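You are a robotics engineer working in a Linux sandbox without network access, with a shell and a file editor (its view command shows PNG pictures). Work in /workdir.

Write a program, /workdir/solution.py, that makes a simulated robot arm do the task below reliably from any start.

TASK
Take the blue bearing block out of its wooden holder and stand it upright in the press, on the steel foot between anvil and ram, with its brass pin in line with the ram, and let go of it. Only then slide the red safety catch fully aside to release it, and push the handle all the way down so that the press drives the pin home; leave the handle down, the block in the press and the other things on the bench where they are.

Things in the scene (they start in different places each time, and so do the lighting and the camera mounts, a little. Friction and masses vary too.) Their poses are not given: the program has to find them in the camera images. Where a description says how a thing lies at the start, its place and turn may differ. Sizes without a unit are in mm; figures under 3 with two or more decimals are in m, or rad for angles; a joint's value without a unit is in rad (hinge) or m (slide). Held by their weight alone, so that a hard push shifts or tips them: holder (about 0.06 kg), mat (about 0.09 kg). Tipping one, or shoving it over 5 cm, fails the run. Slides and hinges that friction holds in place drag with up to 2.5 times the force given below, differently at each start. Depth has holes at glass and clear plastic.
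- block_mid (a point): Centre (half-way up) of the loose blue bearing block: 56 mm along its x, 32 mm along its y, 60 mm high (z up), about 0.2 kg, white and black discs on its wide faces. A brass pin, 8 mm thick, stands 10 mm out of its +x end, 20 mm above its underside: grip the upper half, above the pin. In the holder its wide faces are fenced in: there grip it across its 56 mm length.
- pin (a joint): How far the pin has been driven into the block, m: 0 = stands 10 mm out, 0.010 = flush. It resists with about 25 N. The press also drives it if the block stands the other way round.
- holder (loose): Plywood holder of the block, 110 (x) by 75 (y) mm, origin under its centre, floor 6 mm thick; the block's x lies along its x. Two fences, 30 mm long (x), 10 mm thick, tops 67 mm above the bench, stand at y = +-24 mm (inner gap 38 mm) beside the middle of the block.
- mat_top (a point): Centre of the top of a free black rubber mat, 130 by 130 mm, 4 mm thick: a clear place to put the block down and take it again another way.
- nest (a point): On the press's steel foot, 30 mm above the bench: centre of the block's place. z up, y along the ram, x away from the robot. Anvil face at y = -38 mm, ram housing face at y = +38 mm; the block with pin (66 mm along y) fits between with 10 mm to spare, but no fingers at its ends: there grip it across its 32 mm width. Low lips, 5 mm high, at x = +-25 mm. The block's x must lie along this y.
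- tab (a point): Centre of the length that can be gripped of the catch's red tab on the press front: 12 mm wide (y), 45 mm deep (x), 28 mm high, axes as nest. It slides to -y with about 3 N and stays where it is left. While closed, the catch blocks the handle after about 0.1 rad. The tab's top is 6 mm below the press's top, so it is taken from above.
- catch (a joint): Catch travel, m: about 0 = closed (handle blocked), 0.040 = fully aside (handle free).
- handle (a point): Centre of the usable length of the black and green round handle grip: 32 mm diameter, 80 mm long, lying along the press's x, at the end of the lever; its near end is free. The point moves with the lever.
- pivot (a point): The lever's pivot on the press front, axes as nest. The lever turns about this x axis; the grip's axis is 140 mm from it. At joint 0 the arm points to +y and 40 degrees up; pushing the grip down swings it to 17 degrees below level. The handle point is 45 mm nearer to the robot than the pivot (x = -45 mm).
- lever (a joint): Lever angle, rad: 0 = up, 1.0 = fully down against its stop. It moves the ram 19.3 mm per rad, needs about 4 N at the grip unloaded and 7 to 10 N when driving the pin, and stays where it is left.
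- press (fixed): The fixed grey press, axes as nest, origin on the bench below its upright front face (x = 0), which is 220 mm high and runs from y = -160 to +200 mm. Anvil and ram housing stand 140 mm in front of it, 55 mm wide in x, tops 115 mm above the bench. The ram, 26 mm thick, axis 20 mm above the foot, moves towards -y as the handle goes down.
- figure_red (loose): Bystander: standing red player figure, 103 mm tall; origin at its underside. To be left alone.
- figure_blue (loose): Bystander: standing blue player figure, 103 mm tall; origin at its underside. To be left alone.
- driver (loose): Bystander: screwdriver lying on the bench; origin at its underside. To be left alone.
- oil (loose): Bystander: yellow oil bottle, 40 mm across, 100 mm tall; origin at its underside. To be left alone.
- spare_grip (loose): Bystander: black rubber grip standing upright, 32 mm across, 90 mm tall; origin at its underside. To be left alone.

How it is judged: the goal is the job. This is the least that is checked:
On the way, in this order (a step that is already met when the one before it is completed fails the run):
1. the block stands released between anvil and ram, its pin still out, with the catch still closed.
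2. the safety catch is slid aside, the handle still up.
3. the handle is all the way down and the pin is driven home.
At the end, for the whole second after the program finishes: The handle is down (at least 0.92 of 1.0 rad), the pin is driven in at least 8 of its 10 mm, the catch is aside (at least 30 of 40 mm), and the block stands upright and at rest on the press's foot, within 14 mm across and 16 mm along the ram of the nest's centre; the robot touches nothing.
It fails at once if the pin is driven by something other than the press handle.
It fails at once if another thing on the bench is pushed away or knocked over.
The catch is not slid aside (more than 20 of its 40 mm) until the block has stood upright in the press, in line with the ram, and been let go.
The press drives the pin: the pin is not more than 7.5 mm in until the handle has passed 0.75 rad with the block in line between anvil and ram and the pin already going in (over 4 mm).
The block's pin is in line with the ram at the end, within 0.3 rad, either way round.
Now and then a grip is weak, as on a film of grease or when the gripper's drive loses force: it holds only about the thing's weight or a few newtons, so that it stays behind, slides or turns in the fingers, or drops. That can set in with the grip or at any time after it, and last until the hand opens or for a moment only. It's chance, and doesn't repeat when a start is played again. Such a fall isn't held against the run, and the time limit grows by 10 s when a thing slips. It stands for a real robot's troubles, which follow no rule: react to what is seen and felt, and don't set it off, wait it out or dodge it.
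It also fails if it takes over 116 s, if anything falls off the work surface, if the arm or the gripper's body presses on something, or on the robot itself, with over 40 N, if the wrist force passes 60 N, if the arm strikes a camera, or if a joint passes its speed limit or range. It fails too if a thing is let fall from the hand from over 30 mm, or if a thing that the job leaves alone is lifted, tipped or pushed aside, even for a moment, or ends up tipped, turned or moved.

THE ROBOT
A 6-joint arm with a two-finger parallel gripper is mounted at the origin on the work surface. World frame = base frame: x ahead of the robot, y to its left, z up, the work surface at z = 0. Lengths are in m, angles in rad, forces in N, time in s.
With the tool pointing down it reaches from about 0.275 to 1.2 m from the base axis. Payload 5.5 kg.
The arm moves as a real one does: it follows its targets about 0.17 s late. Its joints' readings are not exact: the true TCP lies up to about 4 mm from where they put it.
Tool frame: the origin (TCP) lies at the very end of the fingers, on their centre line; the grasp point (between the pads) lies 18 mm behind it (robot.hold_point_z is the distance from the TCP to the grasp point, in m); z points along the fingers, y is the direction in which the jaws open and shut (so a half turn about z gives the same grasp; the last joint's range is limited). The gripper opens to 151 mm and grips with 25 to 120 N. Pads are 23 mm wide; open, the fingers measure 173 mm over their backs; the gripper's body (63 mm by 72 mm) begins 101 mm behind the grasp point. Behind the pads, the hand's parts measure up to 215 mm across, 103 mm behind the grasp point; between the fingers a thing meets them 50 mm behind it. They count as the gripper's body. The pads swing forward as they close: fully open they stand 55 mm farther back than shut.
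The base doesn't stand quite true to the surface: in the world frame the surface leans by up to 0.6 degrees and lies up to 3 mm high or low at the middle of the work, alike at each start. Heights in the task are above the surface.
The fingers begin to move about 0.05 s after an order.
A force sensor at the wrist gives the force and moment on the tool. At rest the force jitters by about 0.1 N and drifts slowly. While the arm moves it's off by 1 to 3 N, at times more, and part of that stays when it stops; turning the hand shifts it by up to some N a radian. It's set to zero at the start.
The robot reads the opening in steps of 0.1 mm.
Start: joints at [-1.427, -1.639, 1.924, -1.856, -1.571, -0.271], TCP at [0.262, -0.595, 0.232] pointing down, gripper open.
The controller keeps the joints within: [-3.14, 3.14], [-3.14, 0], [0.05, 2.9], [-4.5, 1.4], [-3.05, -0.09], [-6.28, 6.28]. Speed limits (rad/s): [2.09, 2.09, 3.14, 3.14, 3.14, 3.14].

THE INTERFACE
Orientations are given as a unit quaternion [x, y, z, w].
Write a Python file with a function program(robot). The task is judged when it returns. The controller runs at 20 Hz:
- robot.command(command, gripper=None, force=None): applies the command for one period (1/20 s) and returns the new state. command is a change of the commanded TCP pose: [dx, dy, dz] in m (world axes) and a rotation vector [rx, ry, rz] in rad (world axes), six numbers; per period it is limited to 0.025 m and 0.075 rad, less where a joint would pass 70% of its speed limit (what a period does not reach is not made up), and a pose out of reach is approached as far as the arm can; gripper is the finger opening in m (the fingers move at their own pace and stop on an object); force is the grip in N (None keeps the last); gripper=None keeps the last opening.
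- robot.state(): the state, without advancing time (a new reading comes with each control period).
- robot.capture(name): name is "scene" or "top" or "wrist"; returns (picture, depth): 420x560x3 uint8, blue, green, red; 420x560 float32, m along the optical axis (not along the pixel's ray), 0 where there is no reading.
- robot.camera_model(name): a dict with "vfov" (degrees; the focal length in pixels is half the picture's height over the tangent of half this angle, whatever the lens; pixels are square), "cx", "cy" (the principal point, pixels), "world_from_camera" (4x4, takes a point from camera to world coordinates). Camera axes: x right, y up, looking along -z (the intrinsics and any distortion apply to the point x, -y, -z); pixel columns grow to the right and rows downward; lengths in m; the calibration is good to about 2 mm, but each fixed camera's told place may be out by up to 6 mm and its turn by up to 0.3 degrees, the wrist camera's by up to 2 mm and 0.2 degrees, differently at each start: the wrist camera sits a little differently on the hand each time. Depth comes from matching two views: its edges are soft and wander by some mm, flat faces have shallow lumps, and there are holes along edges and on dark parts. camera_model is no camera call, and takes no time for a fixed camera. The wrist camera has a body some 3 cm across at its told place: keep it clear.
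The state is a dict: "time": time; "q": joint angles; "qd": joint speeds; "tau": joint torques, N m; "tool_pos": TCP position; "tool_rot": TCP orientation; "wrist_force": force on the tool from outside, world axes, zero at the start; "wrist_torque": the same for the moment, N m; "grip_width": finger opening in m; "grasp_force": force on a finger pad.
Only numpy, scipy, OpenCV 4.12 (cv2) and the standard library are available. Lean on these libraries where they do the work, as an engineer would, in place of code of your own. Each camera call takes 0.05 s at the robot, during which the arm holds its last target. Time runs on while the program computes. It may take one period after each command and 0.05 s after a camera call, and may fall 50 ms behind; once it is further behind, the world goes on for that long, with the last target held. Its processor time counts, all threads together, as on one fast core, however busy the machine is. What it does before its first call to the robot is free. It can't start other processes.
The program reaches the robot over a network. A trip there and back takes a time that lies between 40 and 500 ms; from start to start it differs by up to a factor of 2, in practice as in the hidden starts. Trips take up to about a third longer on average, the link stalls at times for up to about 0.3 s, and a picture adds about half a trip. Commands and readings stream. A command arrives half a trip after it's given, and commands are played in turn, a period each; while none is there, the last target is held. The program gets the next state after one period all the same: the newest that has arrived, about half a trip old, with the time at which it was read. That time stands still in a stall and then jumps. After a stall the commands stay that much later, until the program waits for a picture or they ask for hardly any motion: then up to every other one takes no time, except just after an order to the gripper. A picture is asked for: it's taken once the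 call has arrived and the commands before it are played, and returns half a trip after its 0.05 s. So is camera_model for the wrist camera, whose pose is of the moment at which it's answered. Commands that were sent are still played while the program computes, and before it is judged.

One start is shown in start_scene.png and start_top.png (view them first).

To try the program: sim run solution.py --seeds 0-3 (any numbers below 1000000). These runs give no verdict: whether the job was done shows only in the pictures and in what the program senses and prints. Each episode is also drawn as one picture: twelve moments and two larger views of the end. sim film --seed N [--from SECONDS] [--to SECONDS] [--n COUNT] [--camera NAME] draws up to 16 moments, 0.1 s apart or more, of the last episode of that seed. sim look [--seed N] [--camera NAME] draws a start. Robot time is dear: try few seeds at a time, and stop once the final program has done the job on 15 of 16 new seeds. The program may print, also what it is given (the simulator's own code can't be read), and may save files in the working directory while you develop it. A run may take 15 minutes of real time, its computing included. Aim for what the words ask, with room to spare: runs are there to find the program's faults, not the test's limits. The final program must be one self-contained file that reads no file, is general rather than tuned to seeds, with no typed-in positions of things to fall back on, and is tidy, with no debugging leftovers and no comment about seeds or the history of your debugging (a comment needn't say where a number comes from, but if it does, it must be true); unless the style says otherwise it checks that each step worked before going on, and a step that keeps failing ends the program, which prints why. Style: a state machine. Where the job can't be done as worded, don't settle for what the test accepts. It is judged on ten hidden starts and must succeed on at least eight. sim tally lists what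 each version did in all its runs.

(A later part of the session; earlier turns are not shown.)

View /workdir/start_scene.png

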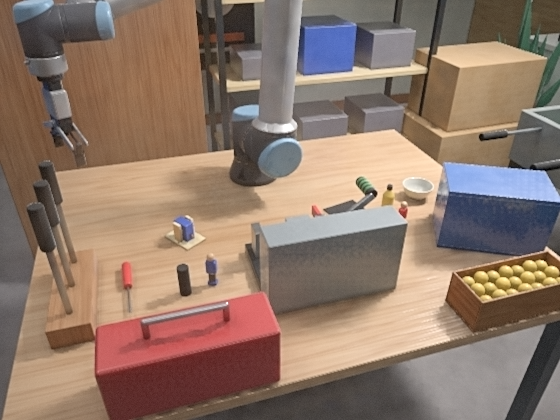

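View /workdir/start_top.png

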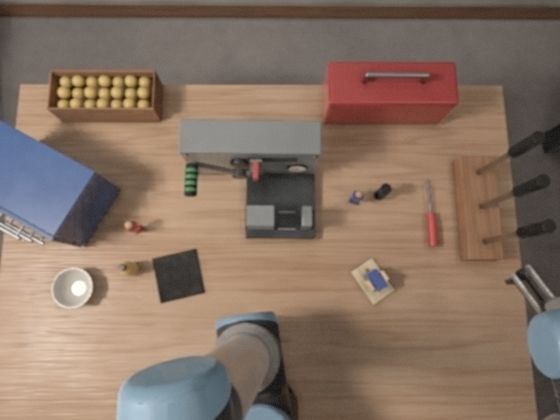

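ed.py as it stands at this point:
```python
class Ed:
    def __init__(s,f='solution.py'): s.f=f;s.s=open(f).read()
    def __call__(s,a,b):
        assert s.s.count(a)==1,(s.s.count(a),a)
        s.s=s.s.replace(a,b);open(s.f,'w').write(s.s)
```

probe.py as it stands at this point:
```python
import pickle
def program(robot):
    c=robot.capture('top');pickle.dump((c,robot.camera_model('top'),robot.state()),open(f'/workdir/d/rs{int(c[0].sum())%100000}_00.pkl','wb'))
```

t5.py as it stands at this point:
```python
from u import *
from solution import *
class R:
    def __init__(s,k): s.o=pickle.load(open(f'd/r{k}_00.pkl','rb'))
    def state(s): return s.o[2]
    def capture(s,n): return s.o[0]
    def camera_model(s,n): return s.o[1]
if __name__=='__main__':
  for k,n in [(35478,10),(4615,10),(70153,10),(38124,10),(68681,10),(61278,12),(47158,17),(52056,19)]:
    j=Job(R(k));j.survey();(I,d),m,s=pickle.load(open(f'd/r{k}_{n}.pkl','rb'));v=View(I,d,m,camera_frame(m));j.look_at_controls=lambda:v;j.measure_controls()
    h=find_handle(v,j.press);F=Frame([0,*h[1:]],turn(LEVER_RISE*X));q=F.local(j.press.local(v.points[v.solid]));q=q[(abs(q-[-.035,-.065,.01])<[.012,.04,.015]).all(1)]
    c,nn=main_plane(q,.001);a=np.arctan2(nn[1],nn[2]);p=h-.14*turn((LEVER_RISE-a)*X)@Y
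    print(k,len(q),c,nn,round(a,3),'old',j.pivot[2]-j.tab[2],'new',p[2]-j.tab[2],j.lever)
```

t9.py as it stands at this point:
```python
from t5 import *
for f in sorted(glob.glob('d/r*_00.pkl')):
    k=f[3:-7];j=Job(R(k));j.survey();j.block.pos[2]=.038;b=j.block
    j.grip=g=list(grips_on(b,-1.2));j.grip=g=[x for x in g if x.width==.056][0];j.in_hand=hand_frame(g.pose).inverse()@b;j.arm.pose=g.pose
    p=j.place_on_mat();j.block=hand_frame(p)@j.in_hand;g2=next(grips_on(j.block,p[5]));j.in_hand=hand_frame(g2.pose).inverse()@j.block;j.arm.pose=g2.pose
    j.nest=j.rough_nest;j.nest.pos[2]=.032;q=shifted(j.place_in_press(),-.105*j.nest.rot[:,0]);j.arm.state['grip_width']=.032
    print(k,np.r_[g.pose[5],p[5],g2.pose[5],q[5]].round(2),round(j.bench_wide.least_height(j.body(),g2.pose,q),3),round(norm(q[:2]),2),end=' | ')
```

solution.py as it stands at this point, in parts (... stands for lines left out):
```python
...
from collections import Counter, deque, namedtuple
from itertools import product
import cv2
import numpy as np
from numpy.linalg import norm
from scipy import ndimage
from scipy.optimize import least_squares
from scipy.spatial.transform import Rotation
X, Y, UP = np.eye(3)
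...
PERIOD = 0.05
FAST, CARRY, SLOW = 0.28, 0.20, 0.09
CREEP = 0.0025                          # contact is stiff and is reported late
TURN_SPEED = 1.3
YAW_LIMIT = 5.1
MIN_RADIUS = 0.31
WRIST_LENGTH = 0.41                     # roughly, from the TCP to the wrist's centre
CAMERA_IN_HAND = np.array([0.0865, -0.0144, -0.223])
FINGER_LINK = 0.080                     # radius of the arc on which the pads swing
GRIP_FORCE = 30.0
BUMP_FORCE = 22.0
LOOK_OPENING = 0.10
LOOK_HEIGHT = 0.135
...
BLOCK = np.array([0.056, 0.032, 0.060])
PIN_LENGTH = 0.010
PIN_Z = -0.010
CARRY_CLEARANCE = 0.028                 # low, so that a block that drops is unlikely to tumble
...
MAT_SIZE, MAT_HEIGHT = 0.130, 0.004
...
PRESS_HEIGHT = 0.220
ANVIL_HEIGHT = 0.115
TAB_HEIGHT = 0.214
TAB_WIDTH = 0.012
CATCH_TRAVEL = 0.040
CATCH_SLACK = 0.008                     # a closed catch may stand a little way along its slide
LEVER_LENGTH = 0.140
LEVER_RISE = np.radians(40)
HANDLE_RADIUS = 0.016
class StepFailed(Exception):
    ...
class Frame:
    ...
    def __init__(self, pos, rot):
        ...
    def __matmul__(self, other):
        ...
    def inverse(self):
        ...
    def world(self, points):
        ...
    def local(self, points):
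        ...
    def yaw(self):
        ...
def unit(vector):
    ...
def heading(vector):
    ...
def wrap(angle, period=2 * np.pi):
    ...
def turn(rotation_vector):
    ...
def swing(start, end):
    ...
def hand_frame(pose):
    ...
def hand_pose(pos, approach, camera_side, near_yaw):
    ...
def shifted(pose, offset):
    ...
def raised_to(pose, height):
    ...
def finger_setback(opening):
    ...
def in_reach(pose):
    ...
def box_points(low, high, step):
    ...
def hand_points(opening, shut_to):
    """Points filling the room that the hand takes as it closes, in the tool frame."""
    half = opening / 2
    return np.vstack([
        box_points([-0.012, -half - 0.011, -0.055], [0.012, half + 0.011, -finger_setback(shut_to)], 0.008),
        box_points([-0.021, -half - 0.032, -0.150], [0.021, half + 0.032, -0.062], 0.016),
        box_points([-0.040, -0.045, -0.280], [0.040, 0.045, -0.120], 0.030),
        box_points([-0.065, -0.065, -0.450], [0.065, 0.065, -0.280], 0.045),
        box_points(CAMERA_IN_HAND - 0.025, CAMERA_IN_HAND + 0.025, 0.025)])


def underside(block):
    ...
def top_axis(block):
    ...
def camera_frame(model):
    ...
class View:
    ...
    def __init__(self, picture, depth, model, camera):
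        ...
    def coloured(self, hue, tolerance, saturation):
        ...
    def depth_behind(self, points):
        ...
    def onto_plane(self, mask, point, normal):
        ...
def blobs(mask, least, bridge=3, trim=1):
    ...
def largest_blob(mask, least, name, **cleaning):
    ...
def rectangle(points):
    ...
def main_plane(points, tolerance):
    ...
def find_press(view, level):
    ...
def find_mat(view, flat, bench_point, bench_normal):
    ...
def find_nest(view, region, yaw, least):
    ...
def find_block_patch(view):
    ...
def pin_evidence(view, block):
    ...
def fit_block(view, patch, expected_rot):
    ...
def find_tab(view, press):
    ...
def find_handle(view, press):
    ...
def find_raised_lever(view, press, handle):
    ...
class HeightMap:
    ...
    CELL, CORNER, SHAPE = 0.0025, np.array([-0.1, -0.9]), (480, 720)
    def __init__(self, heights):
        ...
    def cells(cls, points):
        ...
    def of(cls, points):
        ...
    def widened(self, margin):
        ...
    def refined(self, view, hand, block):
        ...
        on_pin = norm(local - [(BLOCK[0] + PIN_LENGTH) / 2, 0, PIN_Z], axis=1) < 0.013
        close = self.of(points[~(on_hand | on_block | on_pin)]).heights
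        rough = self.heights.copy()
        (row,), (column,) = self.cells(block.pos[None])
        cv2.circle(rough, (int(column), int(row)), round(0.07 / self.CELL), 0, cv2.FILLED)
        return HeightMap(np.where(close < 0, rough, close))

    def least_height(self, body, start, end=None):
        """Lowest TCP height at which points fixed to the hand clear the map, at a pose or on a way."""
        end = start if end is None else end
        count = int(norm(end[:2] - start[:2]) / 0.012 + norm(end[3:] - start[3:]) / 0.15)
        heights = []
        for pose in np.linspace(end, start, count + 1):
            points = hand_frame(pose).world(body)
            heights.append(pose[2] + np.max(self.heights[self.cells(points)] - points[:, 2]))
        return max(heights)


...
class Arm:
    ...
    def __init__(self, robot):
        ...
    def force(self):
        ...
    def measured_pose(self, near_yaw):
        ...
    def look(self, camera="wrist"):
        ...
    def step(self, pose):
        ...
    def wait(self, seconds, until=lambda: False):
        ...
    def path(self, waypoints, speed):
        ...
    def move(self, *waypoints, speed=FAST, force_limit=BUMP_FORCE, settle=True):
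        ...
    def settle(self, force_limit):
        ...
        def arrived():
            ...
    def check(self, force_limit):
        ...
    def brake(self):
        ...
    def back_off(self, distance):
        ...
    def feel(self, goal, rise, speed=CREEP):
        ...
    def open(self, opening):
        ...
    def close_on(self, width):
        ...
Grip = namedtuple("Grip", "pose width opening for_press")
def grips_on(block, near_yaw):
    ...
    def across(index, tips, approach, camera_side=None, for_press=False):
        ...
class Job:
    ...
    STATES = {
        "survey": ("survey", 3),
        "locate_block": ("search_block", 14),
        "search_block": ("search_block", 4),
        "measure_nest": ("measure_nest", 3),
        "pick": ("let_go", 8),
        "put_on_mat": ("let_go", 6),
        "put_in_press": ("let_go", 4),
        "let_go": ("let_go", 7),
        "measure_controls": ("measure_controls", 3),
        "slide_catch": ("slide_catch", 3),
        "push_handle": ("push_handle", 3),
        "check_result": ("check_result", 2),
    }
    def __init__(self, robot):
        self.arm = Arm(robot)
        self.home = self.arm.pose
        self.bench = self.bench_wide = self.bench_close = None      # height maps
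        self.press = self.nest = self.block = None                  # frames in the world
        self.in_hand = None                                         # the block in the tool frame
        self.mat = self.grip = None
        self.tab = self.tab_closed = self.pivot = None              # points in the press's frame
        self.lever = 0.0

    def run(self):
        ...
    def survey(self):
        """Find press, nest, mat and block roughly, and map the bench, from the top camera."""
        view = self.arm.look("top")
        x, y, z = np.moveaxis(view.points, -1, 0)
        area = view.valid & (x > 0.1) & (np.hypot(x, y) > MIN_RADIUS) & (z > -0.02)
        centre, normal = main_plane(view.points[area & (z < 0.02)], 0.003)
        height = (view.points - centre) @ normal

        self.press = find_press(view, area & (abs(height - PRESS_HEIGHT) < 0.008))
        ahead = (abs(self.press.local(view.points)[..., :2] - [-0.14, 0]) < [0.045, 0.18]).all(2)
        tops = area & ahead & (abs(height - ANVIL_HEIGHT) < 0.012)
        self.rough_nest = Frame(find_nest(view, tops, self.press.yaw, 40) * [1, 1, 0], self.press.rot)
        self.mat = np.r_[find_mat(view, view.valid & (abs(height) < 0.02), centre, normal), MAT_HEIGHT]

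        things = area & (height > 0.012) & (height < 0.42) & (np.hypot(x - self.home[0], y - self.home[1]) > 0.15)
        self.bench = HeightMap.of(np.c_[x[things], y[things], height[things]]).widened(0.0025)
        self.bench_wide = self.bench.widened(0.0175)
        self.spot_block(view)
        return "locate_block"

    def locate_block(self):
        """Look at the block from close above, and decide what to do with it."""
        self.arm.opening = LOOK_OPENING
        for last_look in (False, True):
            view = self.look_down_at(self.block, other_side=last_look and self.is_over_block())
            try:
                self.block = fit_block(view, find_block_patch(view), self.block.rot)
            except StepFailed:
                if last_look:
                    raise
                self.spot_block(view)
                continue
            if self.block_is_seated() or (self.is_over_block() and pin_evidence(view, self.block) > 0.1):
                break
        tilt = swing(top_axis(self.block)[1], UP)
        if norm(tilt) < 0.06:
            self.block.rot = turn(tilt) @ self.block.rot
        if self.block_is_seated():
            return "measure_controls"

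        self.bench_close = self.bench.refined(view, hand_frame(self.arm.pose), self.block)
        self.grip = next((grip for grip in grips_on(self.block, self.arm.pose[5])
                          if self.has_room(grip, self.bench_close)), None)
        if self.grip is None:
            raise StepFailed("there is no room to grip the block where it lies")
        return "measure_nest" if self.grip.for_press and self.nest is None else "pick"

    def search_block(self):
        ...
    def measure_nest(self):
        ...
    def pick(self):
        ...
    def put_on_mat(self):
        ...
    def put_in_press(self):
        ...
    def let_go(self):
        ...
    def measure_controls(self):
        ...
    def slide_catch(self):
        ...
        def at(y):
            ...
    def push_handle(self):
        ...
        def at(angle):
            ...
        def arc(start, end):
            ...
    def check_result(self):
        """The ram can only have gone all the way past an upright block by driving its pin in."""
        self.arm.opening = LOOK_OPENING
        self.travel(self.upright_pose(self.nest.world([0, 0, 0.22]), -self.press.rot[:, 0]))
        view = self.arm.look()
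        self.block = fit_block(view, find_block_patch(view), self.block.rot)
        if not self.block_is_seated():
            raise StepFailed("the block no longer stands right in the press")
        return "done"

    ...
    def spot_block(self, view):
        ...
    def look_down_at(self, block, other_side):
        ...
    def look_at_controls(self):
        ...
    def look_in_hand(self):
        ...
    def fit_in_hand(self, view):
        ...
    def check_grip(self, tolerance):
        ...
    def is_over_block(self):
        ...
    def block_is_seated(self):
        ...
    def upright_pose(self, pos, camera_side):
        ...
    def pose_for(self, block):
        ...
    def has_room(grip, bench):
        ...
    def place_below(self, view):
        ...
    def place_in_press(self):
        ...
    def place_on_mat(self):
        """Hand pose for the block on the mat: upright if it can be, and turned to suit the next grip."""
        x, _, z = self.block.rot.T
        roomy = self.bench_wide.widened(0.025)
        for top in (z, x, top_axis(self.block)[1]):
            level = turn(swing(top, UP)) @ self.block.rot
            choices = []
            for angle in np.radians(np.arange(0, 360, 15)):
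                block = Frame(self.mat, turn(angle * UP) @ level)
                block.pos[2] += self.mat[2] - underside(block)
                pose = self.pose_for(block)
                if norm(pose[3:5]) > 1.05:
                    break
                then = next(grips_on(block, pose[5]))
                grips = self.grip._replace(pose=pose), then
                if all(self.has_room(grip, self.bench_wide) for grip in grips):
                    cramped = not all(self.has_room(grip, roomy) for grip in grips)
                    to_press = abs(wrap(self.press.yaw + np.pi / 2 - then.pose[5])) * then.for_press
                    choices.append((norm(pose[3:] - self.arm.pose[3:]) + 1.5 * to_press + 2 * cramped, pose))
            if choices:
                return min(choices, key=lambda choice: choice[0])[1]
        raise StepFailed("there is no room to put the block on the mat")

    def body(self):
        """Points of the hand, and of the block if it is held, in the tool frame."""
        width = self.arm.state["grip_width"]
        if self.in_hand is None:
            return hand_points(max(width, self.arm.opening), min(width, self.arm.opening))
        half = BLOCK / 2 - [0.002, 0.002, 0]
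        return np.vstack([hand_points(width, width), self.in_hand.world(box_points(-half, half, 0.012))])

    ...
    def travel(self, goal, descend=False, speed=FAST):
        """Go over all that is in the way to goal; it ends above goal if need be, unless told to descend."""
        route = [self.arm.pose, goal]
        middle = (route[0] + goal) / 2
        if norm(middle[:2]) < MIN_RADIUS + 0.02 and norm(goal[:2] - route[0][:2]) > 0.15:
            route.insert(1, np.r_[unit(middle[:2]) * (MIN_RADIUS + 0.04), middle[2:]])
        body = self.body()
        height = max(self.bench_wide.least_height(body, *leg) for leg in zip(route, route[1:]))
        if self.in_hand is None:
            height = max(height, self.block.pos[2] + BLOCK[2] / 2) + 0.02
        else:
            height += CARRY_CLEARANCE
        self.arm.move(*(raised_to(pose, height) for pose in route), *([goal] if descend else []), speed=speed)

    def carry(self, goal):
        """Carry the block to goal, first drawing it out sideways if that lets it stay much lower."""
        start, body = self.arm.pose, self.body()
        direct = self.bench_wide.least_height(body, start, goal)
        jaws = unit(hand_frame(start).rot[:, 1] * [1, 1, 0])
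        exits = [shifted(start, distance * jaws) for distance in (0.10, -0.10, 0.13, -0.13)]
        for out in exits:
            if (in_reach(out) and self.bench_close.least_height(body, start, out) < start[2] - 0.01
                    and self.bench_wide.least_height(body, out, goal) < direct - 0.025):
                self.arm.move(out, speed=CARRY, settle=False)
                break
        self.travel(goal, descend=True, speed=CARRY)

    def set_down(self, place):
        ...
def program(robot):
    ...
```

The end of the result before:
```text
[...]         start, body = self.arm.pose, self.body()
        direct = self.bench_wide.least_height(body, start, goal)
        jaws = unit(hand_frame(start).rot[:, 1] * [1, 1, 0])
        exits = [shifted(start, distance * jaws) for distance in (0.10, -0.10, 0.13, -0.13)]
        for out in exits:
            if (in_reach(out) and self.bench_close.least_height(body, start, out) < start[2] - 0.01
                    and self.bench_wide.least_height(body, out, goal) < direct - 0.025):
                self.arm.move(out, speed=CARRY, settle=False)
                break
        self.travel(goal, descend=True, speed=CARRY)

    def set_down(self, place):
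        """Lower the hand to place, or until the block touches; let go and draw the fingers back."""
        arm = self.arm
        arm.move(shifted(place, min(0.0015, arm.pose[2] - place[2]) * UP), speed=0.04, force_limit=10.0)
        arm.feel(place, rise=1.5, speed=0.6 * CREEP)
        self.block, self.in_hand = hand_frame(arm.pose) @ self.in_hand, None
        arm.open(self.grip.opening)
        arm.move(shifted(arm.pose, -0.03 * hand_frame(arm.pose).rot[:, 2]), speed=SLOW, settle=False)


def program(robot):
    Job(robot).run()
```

```bash
cd /workdir; python3 - <<'E'
from ed import *
rep=Ed()
a=rep.s.index("        route = [self.arm.pose, goal]");b=rep.s.index("        if self.in_hand is None:\n            height = max(")
rep(rep.s[a:b],'''        start, body = self.arm.pose, self.body()
        route, height = [start, goal], self.bench_wide.least_height(body, start, goal)
        if norm(goal[:2] - start[:2]) > 0.15:
            # A bend keeps the hand off the robot's base, or takes the block round the press, not over it.
            bend = (start + goal) / 2
            radius = norm(bend[:2])
            bend[:2] *= max(radius - 0.06, MIN_RADIUS + 0.03) / radius
            bent_height = max(self.bench_wide.least_height(body, end, bend) for end in route)
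            if radius < MIN_RADIUS + 0.02 or (self.in_hand is not None and bent_height < height - 0.02):
                route, height = [start, bend, goal], bent_height
''')
rep('''        """The ram can only have gone all the way past an upright block by driving its pin in."""''','''        """With the handle down and the block still upright in line, the ram has driven the pin in."""''')
E
sim run solution.py --seeds 200-203
```

```text
seed 200: ran (63.33 s, 0.11 s of it while the program computed)
  peaks (forces smoothed over 0.04 s; joint_speed as a share of its limit): {'wrist_N': 24.58, 'joint_speed': 0.45}
  printed:
      0.0 s  survey
      0.4 s  locate_block
      2.8 s  pick
      6.9 s  put_on_mat
     15.5 s  locate_block
     17.2 s  measure_nest
     20.7 s  pick
     26.0 s  put_in_press
     35.5 s  measure_controls
     38.7 s  slide_catch
             the catch is 38.4 mm aside
     47.4 s  push_handle
             the handle is 1.01 rad down
     60.1 s  check_result
    Done: the block is in the press and the handle is down.
seed 201: ran (74.55 s, 0.27 s of it while the program computed)
  peaks (forces smoothed over 0.04 s; joint_speed as a share of its limit): {'wrist_N': 23.05, 'joint_speed': 0.42}
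  printed:
      0.0 s  survey
      0.5 s  locate_block
      3.1 s  pick
      7.5 s  put_on_mat
     15.8 s  locate_block
     17.4 s  measure_nest
     20.4 s  pick
     25.8 s  pick failed: the block slid in the fingers
     25.8 s  let_go
     29.2 s  locate_block
     31.6 s  pick
     36.8 s  put_in_press
     46.1 s  measure_controls
     49.2 s  slide_catch
             the catch is 38.7 mm aside
     58.2 s  push_handle
             the handle is 1.00 rad down
     71.1 s  check_result
    Done: the block is in the press and the handle is down.
seed 202: ran (59.37 s, 0.11 s of it while the program computed)
  peaks (forces smoothed over 0.04 s; joint_speed as a share of its limit): {'wrist_N': 21.52, 'joint_speed': 0.44}
  printed:
      0.0 s  survey
      0.4 s  locate_block
      2.4 s  pick
      6.3 s  put_on_mat
     14.8 s  locate_block
     16.1 s  measure_nest
     19.4 s  pick
     24.4 s  put_in_press
     33.2 s  measure_controls
     36.1 s  slide_catch
             the catch is 36.7 mm aside
     44.2 s  push_handle
             the handle is 1.01 rad down
     56.2 s  check_result
    Done: the block is in the press and the handle is down.
seed 203: ran (65.83 s, 0.07 s of it while the program computed)
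  peaks (forces smoothed over 0.04 s; joint_speed as a share of its limit): {'wrist_N': 24.98, 'joint_speed': 0.45}
  printed:
      0.0 s  survey
      0.6 s  locate_block
      3.5 s  pick
      8.0 s  put_on_mat
     16.4 s  locate_block
     18.1 s  measure_nest
     21.6 s  pick
     27.5 s  put_in_press
     37.4 s  measure_controls
     40.6 s  slide_catch
             the catch is 35.9 mm aside
     49.6 s  push_handle
             the handle is 1.01 rad down
     62.4 s  check_result
    Done: the block is in the press and the handle is down.
seed 200 drawn, picture: /workdir/pics/film_54_200.png
seed 201 drawn, picture: /workdir/pics/film_54_201.png
seed 202 drawn, picture: /workdir/pics/film_54_202.png
seed 203 drawn, picture: /workdir/pics/film_54_203.png
4 run
```

```bash
cd /workdir; sim run solution.py --seeds 204-209 > log1; grep -vE '^ +[0-9.]+ s  [a-z_]+$' log1
```

```text
seed 204: ran (59.01 s, 0.21 s of it while the program computed)
  peaks (forces smoothed over 0.04 s; joint_speed as a share of its limit): {'wrist_N': 20.81, 'joint_speed': 0.43}
  printed:
             the catch is 36.5 mm aside
             the handle is 1.01 rad down
    Done: the block is in the press and the handle is down.
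seed 205: ran (64.32 s, 0.05 s of it while the program computed)
  peaks (forces smoothed over 0.04 s; joint_speed as a share of its limit): {'wrist_N': 26.77, 'joint_speed': 0.44}
  printed:
             the catch is 36.4 mm aside
             the handle is 1.01 rad down
    Done: the block is in the press and the handle is down.
seed 206: ran (60.52 s, 0.18 s of it while the program computed)
  peaks (forces smoothed over 0.04 s; joint_speed as a share of its limit): {'wrist_N': 21.69, 'joint_speed': 0.44}
  printed:
             the catch is 36.1 mm aside
             the handle is 1.01 rad down
    Done: the block is in the press and the handle is down.
seed 207: ran (62.98 s, 0.11 s of it while the program computed)
  peaks (forces smoothed over 0.04 s; joint_speed as a share of its limit): {'wrist_N': 23.98, 'joint_speed': 0.41}
  printed:
             the catch is 38.0 mm aside
             the handle is 1.01 rad down
    Done: the block is in the press and the handle is down.
seed 208: ran (62.92 s, 0.32 s of it while the program computed)
  peaks (forces smoothed over 0.04 s; joint_speed as a share of its limit): {'wrist_N': 22.56, 'joint_speed': 0.43}
  printed:
             the catch is 36.4 mm aside
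             the handle is 1.00 rad down
    Done: the block is in the press and the handle is down.
seed 209: ran (63.88 s, 0.13 s of it while the program computed)
  peaks (forces smoothed over 0.04 s; joint_speed as a share of its limit): {'wrist_N': 23.55, 'joint_speed': 0.41}
  printed:
             the catch is 37.6 mm aside
             the handle is 1.01 rad down
    Done: the block is in the press and the handle is down.
seed 204 drawn, picture: /workdir/pics/film_60_204.png
seed 205 drawn, picture: /workdir/pics/film_60_205.png
seed 206 drawn, picture: /workdir/pics/film_60_206.png
seed 207 drawn, picture: /workdir/pics/film_60_207.png
seed 208 drawn, picture: /workdir/pics/film_60_208.png
seed 209 drawn, picture: /workdir/pics/film_60_209.png
6 run
```

```bash
cd /workdir; sim run solution.py --seeds 210-215 > log2; grep -vE '^ +[0-9.]+ s  [a-z_]+$|drawn' log2; python3 -c "
import cv2,glob,numpy as np
I=[cv2.imread(glob.glob(f'pics/film_*_{s}.png')[0])[675:] for s in range(200,216)]
for n,f in (('m',lambda i:i[:400,40:580]),('m2',lambda i:i[30:400,620:1160])):
    J=[f(i) for i in I];cv2.imwrite(n+'.png',np.vstack([np.hstack(J[i:i+4]) for i in range(0,16,4)]))"
```

View /workdir/m.png

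View /workdir/m2.png

```text
seed 210: ran (64.09 s, 0.37 s of it while the program computed)
  peaks (forces smoothed over 0.04 s; joint_speed as a share of its limit): {'wrist_N': 8.02, 'joint_speed': 0.28}
  printed:
      6.7 s  put_on_mat failed: there is no room to put the block on the mat
     16.0 s  put_on_mat failed: there is no room to put the block on the mat
     25.5 s  put_on_mat failed: there is no room to put the block on the mat
     34.8 s  put_on_mat failed: there is no room to put the block on the mat
     44.1 s  put_on_mat failed: there is no room to put the block on the mat
     53.3 s  put_on_mat failed: there is no room to put the block on the mat
    Giving up after 6 tries of put_on_mat: there is no room to put the block on the mat
seed 211: ran (62.89 s, 0.31 s of it while the program computed)
  peaks (forces smoothed over 0.04 s; joint_speed as a share of its limit): {'wrist_N': 25.52, 'joint_speed': 0.44}
  printed:
             the catch is 36.2 mm aside
             the handle is 1.02 rad down
    Done: the block is in the press and the handle is down.
seed 212: ran (67.48 s, 0.37 s of it while the program computed)
  peaks (forces smoothed over 0.04 s; joint_speed as a share of its limit): {'wrist_N': 27.3, 'joint_speed': 0.35}
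  printed:
             the catch is 39.8 mm aside
             the handle is 1.01 rad down
    Done: the block is in the press and the handle is down.
seed 213: ran (61.88 s, 0.3 s of it while the program computed)
  peaks (forces smoothed over 0.04 s; joint_speed as a share of its limit): {'wrist_N': 22.1, 'joint_speed': 0.41}
  printed:
             the catch is 36.4 mm aside
             the handle is 1.01 rad down
    Done: the block is in the press and the handle is down.
seed 214: ran (72.81 s, 0.84 s of it while the program computed)
  peaks (forces smoothed over 0.04 s; joint_speed as a share of its limit): {'wrist_N': 5.97, 'joint_speed': 0.34}
  printed:
      8.0 s  put_on_mat failed: there is no room to put the block on the mat
     18.5 s  put_on_mat failed: there is no room to put the block on the mat
     29.2 s  put_on_mat failed: there is no room to put the block on the mat
     39.6 s  put_on_mat failed: there is no room to put the block on the mat
     50.2 s  put_on_mat failed: there is no room to put the block on the mat
     60.9 s  put_on_mat failed: there is no room to put the block on the mat
    Giving up after 6 tries of put_on_mat: there is no room to put the block on the mat
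seed 215: ran (68.43 s, 0.4 s of it while the program computed)
  peaks (forces smoothed over 0.04 s; joint_speed as a share of its limit): {'wrist_N': 24.41, 'joint_speed': 0.4}
  printed:
             the catch is 39.0 mm aside
             the handle is 1.00 rad down
    Done: the block is in the press and the handle is down.
6 run
```

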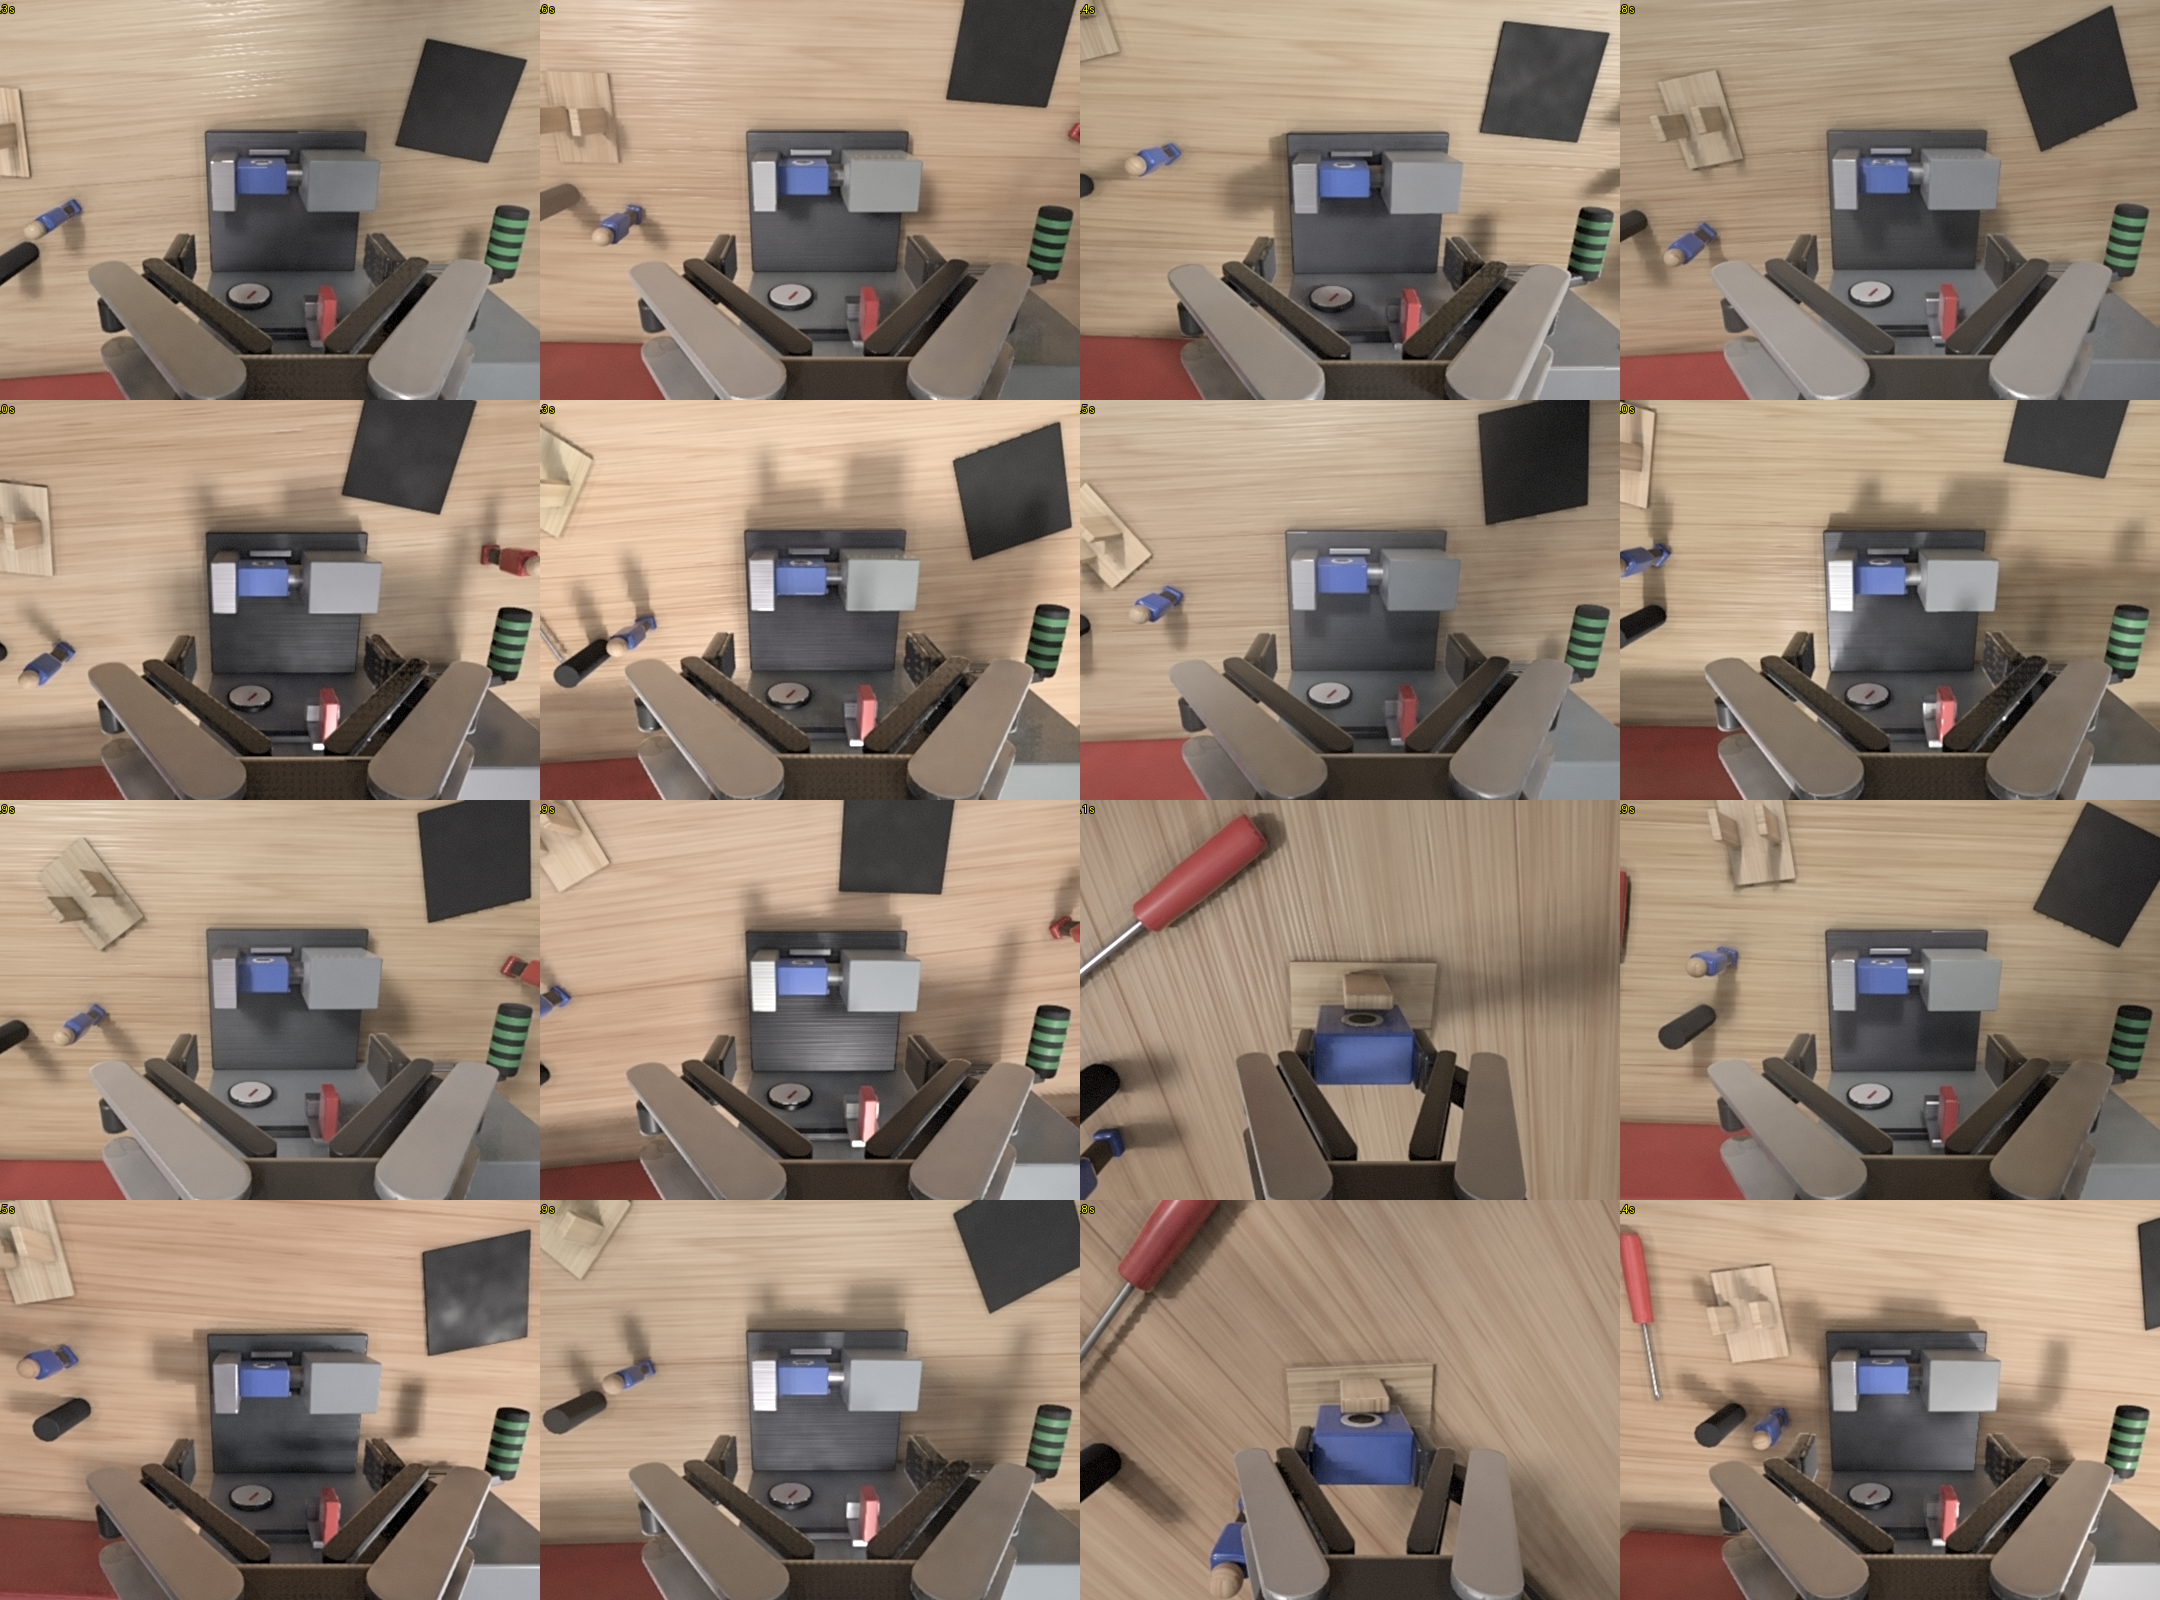

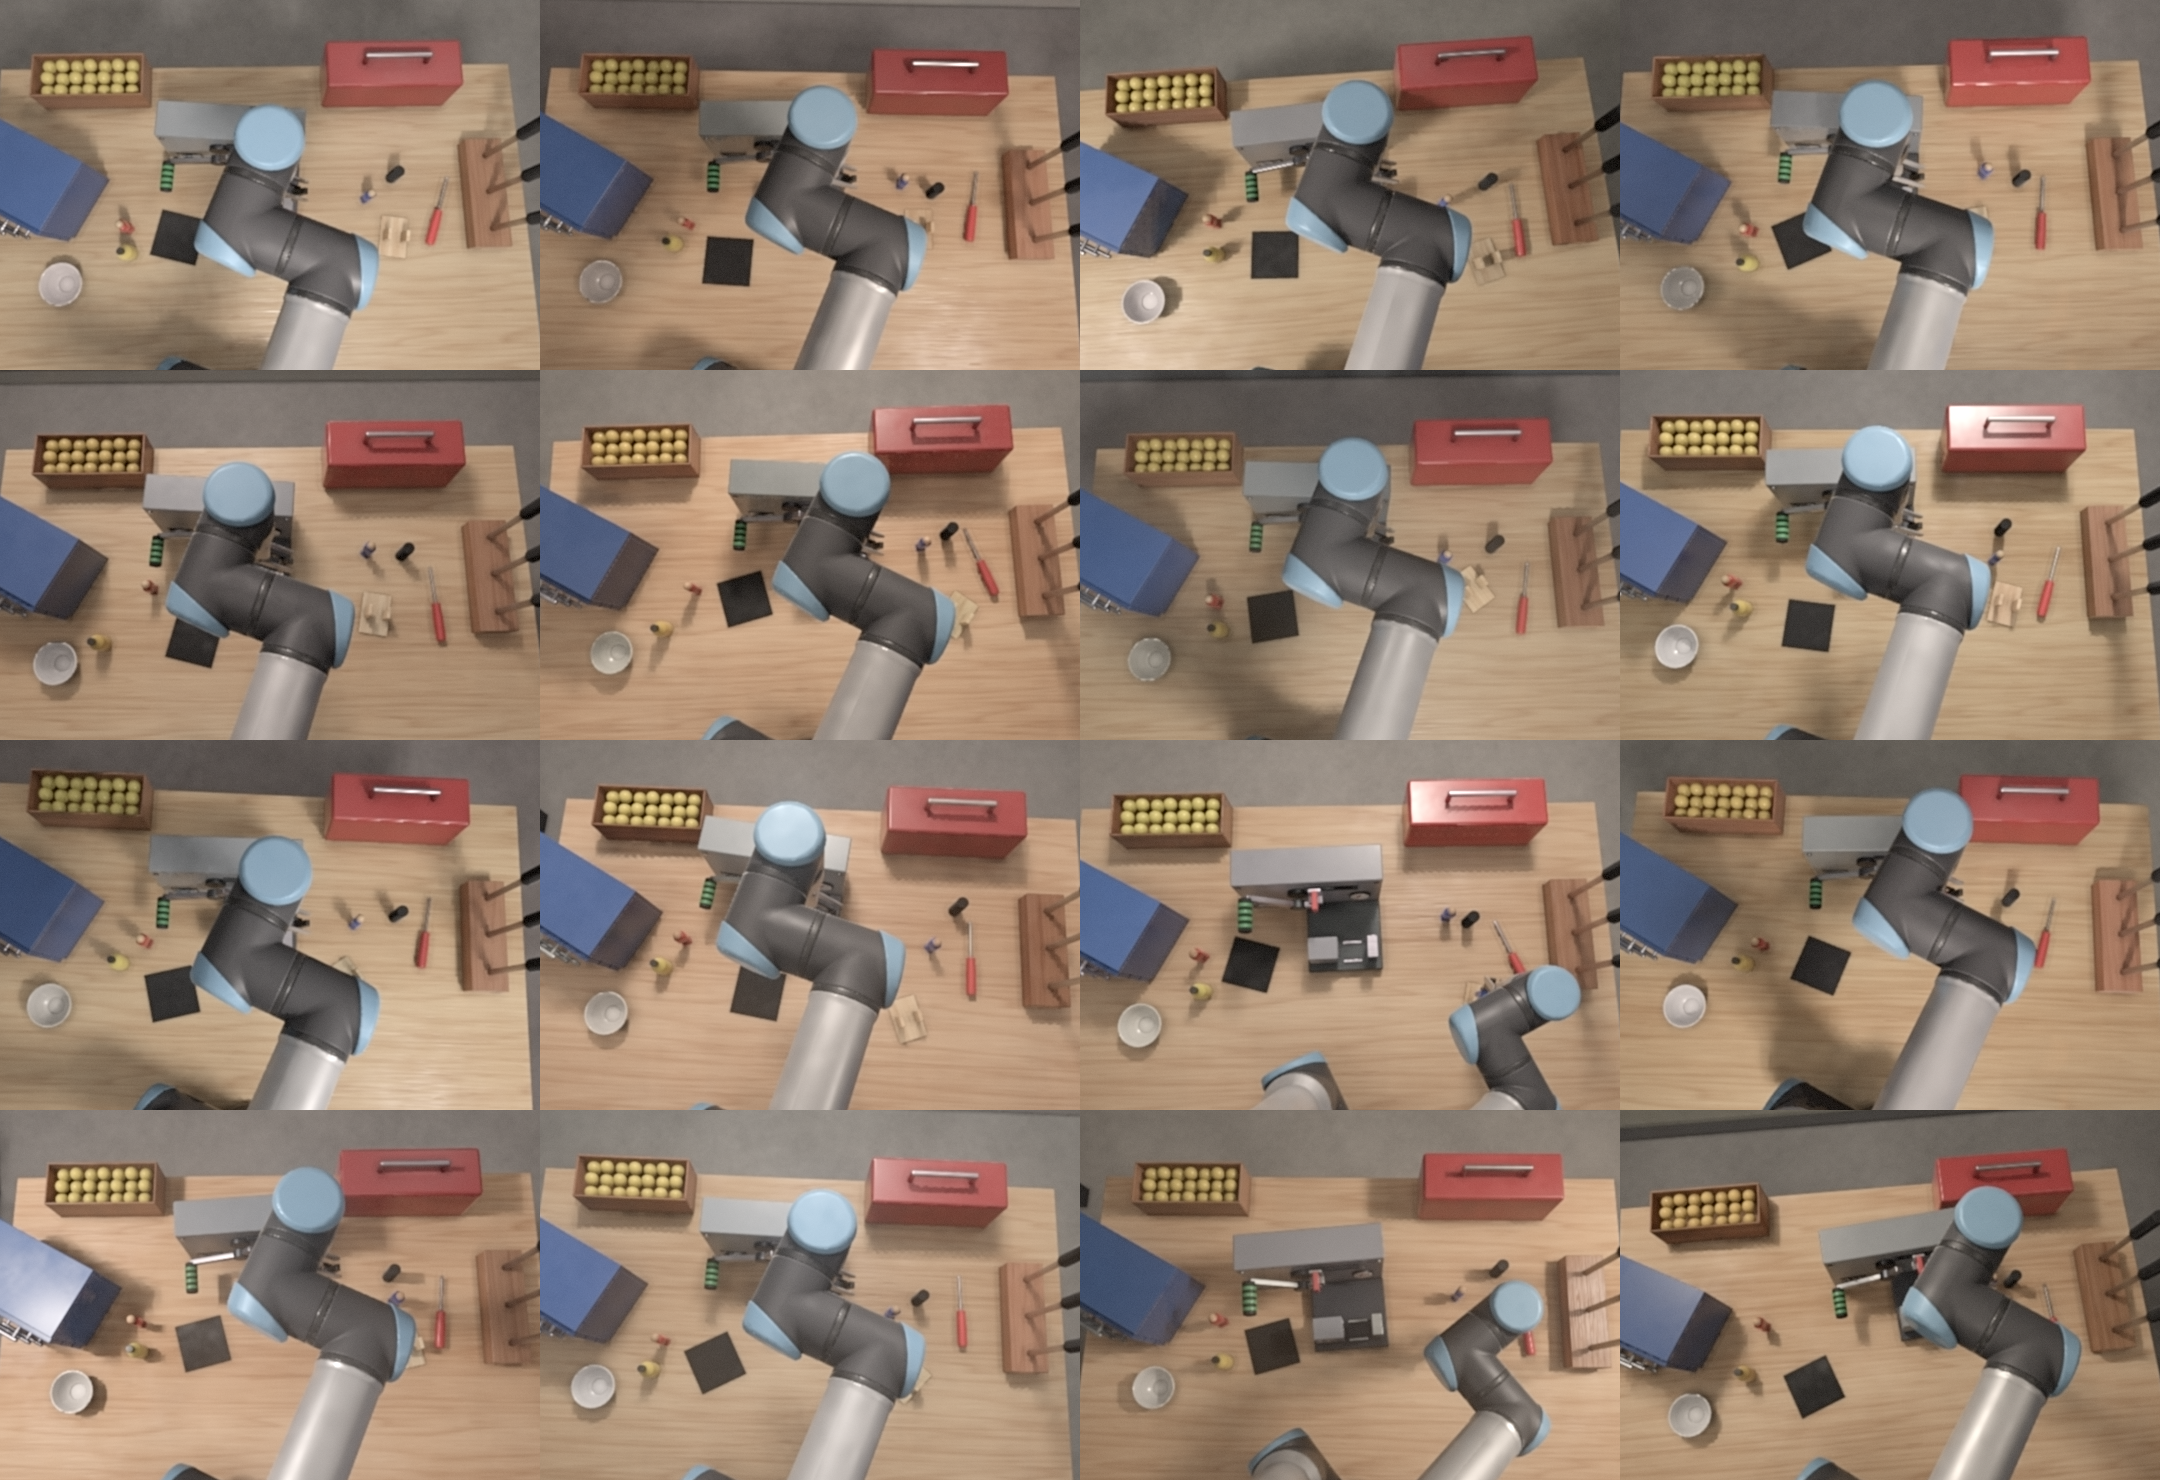

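```bash
cd /workdir; python3 - <<'E'
from ed import *
rep=Ed()
rep('''    def least_height(self, body''','''    def roomiest(self, centre, radii):
        """Of the points on circles round centre, the first that is well away from tall things, or the best."""
        angles = np.radians(np.arange(0, 360, 20))
        spots = np.vstack([centre + radius * turn(np.outer(angles, UP)) @ X for radius in radii])
        spots = spots[norm(spots[:, :2], axis=1) > MIN_RADIUS + 0.03]
        room = cv2.distanceTransform(np.uint8(self.heights < 0.05), cv2.DIST_L2, 5) * self.CELL
        return spots[np.argmax(np.minimum(room[self.cells(spots)], 0.135))]

    def least_height(self, body''')
rep("        self.mat = np.r_[find_mat","        mat = np.r_[find_mat")
rep('''        self.spot_block(view)
        return "locate_block"

    def locate''','''        self.spots = self.bench.roomiest(mat, (0, 0.015, 0.03)), self.bench.roomiest(mat, (MAT_SIZE,))
        self.spot_block(view)
        return "locate_block"

    def locate''')
rep("        self.mat = self.grip = None\n","        self.rests = None                                           # places to change grip: on, beside the mat\n        self.grip = None\n")
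rep("self.spots =","self.rests =")
rep('''        for top in (z, x, top_axis(self.block)[1]):''','''        for top, rest in product((z, x, top_axis(self.block)[1]), self.rests):''')
rep("Frame(self.mat, turn","Frame(rest, turn");rep("self.mat[2] - underside","rest[2] - underside")
rep('''        """Hand pose for the block on the mat: upright if it can be, and turned to suit the next grip."""''','''        """Hand pose for the block on the mat, or beside it if the hand has no room there.

        The block is put upright if it can be, and is turned to suit the next grip.
        """''')
rep("box_points([-0.040, -0.045, -0.280], [0.040, 0.045, -0.120], 0.030)","box_points([-0.037, -0.040, -0.280], [0.037, 0.040, -0.120], 0.030)")
E
rm d/rs*.tmp 2>/dev/null; ls d/rs* > old; sim run probe.py --seeds 210 | tail -1; sim run probe.py --seeds 214 | tail -1; ls d/rs* | diff - old; sim run probe.py --seeds 130-159 | tail -1
cat > t9.py <<'E'
from t5 import *
import solution as S
fm=S.find_mat
def f(*a):
    global M;M=fm(*a);return M
S.find_mat=f
for f in sorted(glob.glob('d/r*_00.pkl')):
  try:
    k=f[3:-7];j=Job(R(k));j.survey();j.block.pos[2]=.038;b=j.block
    j.grip=g=[x for x in grips_on(b,-1.2) if x.width==.056][0];j.in_hand=hand_frame(g.pose).inverse()@b;j.arm.pose=shifted(g.pose,.028*UP);j.arm.state['grip_width']=.055
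    Z=[]
    def mv(*w,**k): Z.append(max(x[2] for x in w));j.arm.pose=w[-1]
    j.arm.move=mv
    h=j.bench.heights.copy();(r,),(c,)=j.bench.cells(b.pos[None]);cv2.circle(h,(int(c),int(r)),28,0,-1);j.bench_close=HeightMap(h)
    p=j.place_on_mat();j.carry(shifted(p,.028*UP));z1=max(Z);Z.clear();j.block=hand_frame(p)@j.in_hand;g2=next(grips_on(j.block,p[5]));j.in_hand=hand_frame(g2.pose).inverse()@j.block;j.arm.pose=shifted(g2.pose,.028*UP)
    j.nest=j.rough_nest;j.nest.pos[2]=.032;q=shifted(j.place_in_press(),-.105*j.nest.rot[:,0]);j.arm.state['grip_width']=.032;j.carry(q)
    print(k,'off %.0f z %.0f %.0f'%(1e3*norm(p[:2]-M),z1*1e3,max(Z)*1e3),end=' | ')
  except StepFailed as e: print('\nFAIL',k,e)
E
python3 t9.py
```

```text
1 run
1 run
4d3
< d/rs17079_00.pkl
6d4
< d/rs24213_00.pkl
30 run
13496 off 0 z 68 71 | 35478 off 15 z 85 62 | 38124 off 0 z 69 72 | 4615 off 15 z 69 71 | 47158 off 15 z 88 72 | 52056 off 15 z 70 73 | 61278 off 0 z 69 72 | 68681 off 0 z 69 72 | 70153 off 30 z 64 62 | 7800 off 30 z 64 62 | s10944 off 30 z 89 73 | s12642 off 30 z 70 72 | s15188 off 30 z 70 71 | s1550 off 0 z 69 71 | s17079 off 30 z 64 62 | s2242 off 30 z 64 76 | s24213 off 130 z 64 62 | s24315 off 30 z 71 77 | s24399 off 30 z 69 72 | s26714 off 15 z 70 72 | s27540 off 0 z 69 72 | s27709 off 15 z 69 71 | s32289 off 0 z 71 74 | s33807 off 30 z 64 62 | s3406 off 30 z 70 82 | s34923 off 30 z 71 73 | s38003 off 30 z 89 62 | s38268 off 0 z 82 71 | s39786 off 15 z 86 72 | s39950 off 30 z 68 71 | s41751 off 30 z 69 62 | s42353 off 0 z 68 70 | s44383 off 30 z 177 78 | s44654 off 30 z 70 72 | s44800 off 0 z 74 72 | s46620 off 15 z 64 62 | s49328 off 30 z 69 74 | s50890 off 30 z 64 62 | s51841 off 30 z 69 71 | s5188 off 0 z 78 72 | s55997 off 30 z 64 62 | s6353 off 0 z 64 71 | s63682 off 0 z 68 71 | s66165 off 30 z 71 73 | s67733 off 30 z 68 62 | s70232 off 0 z 68 73 | s71148 off 15 z 69 72 | s7152 off 0 z 64 71 | s72119 off 0 z 71 70 | s73953 off 15 z 70 73 | s74146 off 0 z 69 72 | s75999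 off 30 z 83 62 | s78717 off 30 z 71 73 | s7929 off 30 z 70 73 | s79896 off 0 z 69 71 | s80292 off 15 z 70 73 | s81202 off 30 z 64 62 | s82018 off 30 z 69 71 | s88853 off 0 z 70 62 | s89454 off 0 z 70 72 | s90292 off 0 z 69 71 | s92158 off 15 z 70 72 | s92219 off 15 z 69 72 | s92813 off 0 z 64 62 | s93435 off 15 z 70 72 | s93530 off 30 z 69 81 | s94092 off 0 z 70 72 | s96637 off 30 z 85 62 | s97829 off 0 z 71 73 | s99043 off 30 z 86 71 | s99118 off 30 z 69 71 | s99991 off 0 z 70 62 |
```

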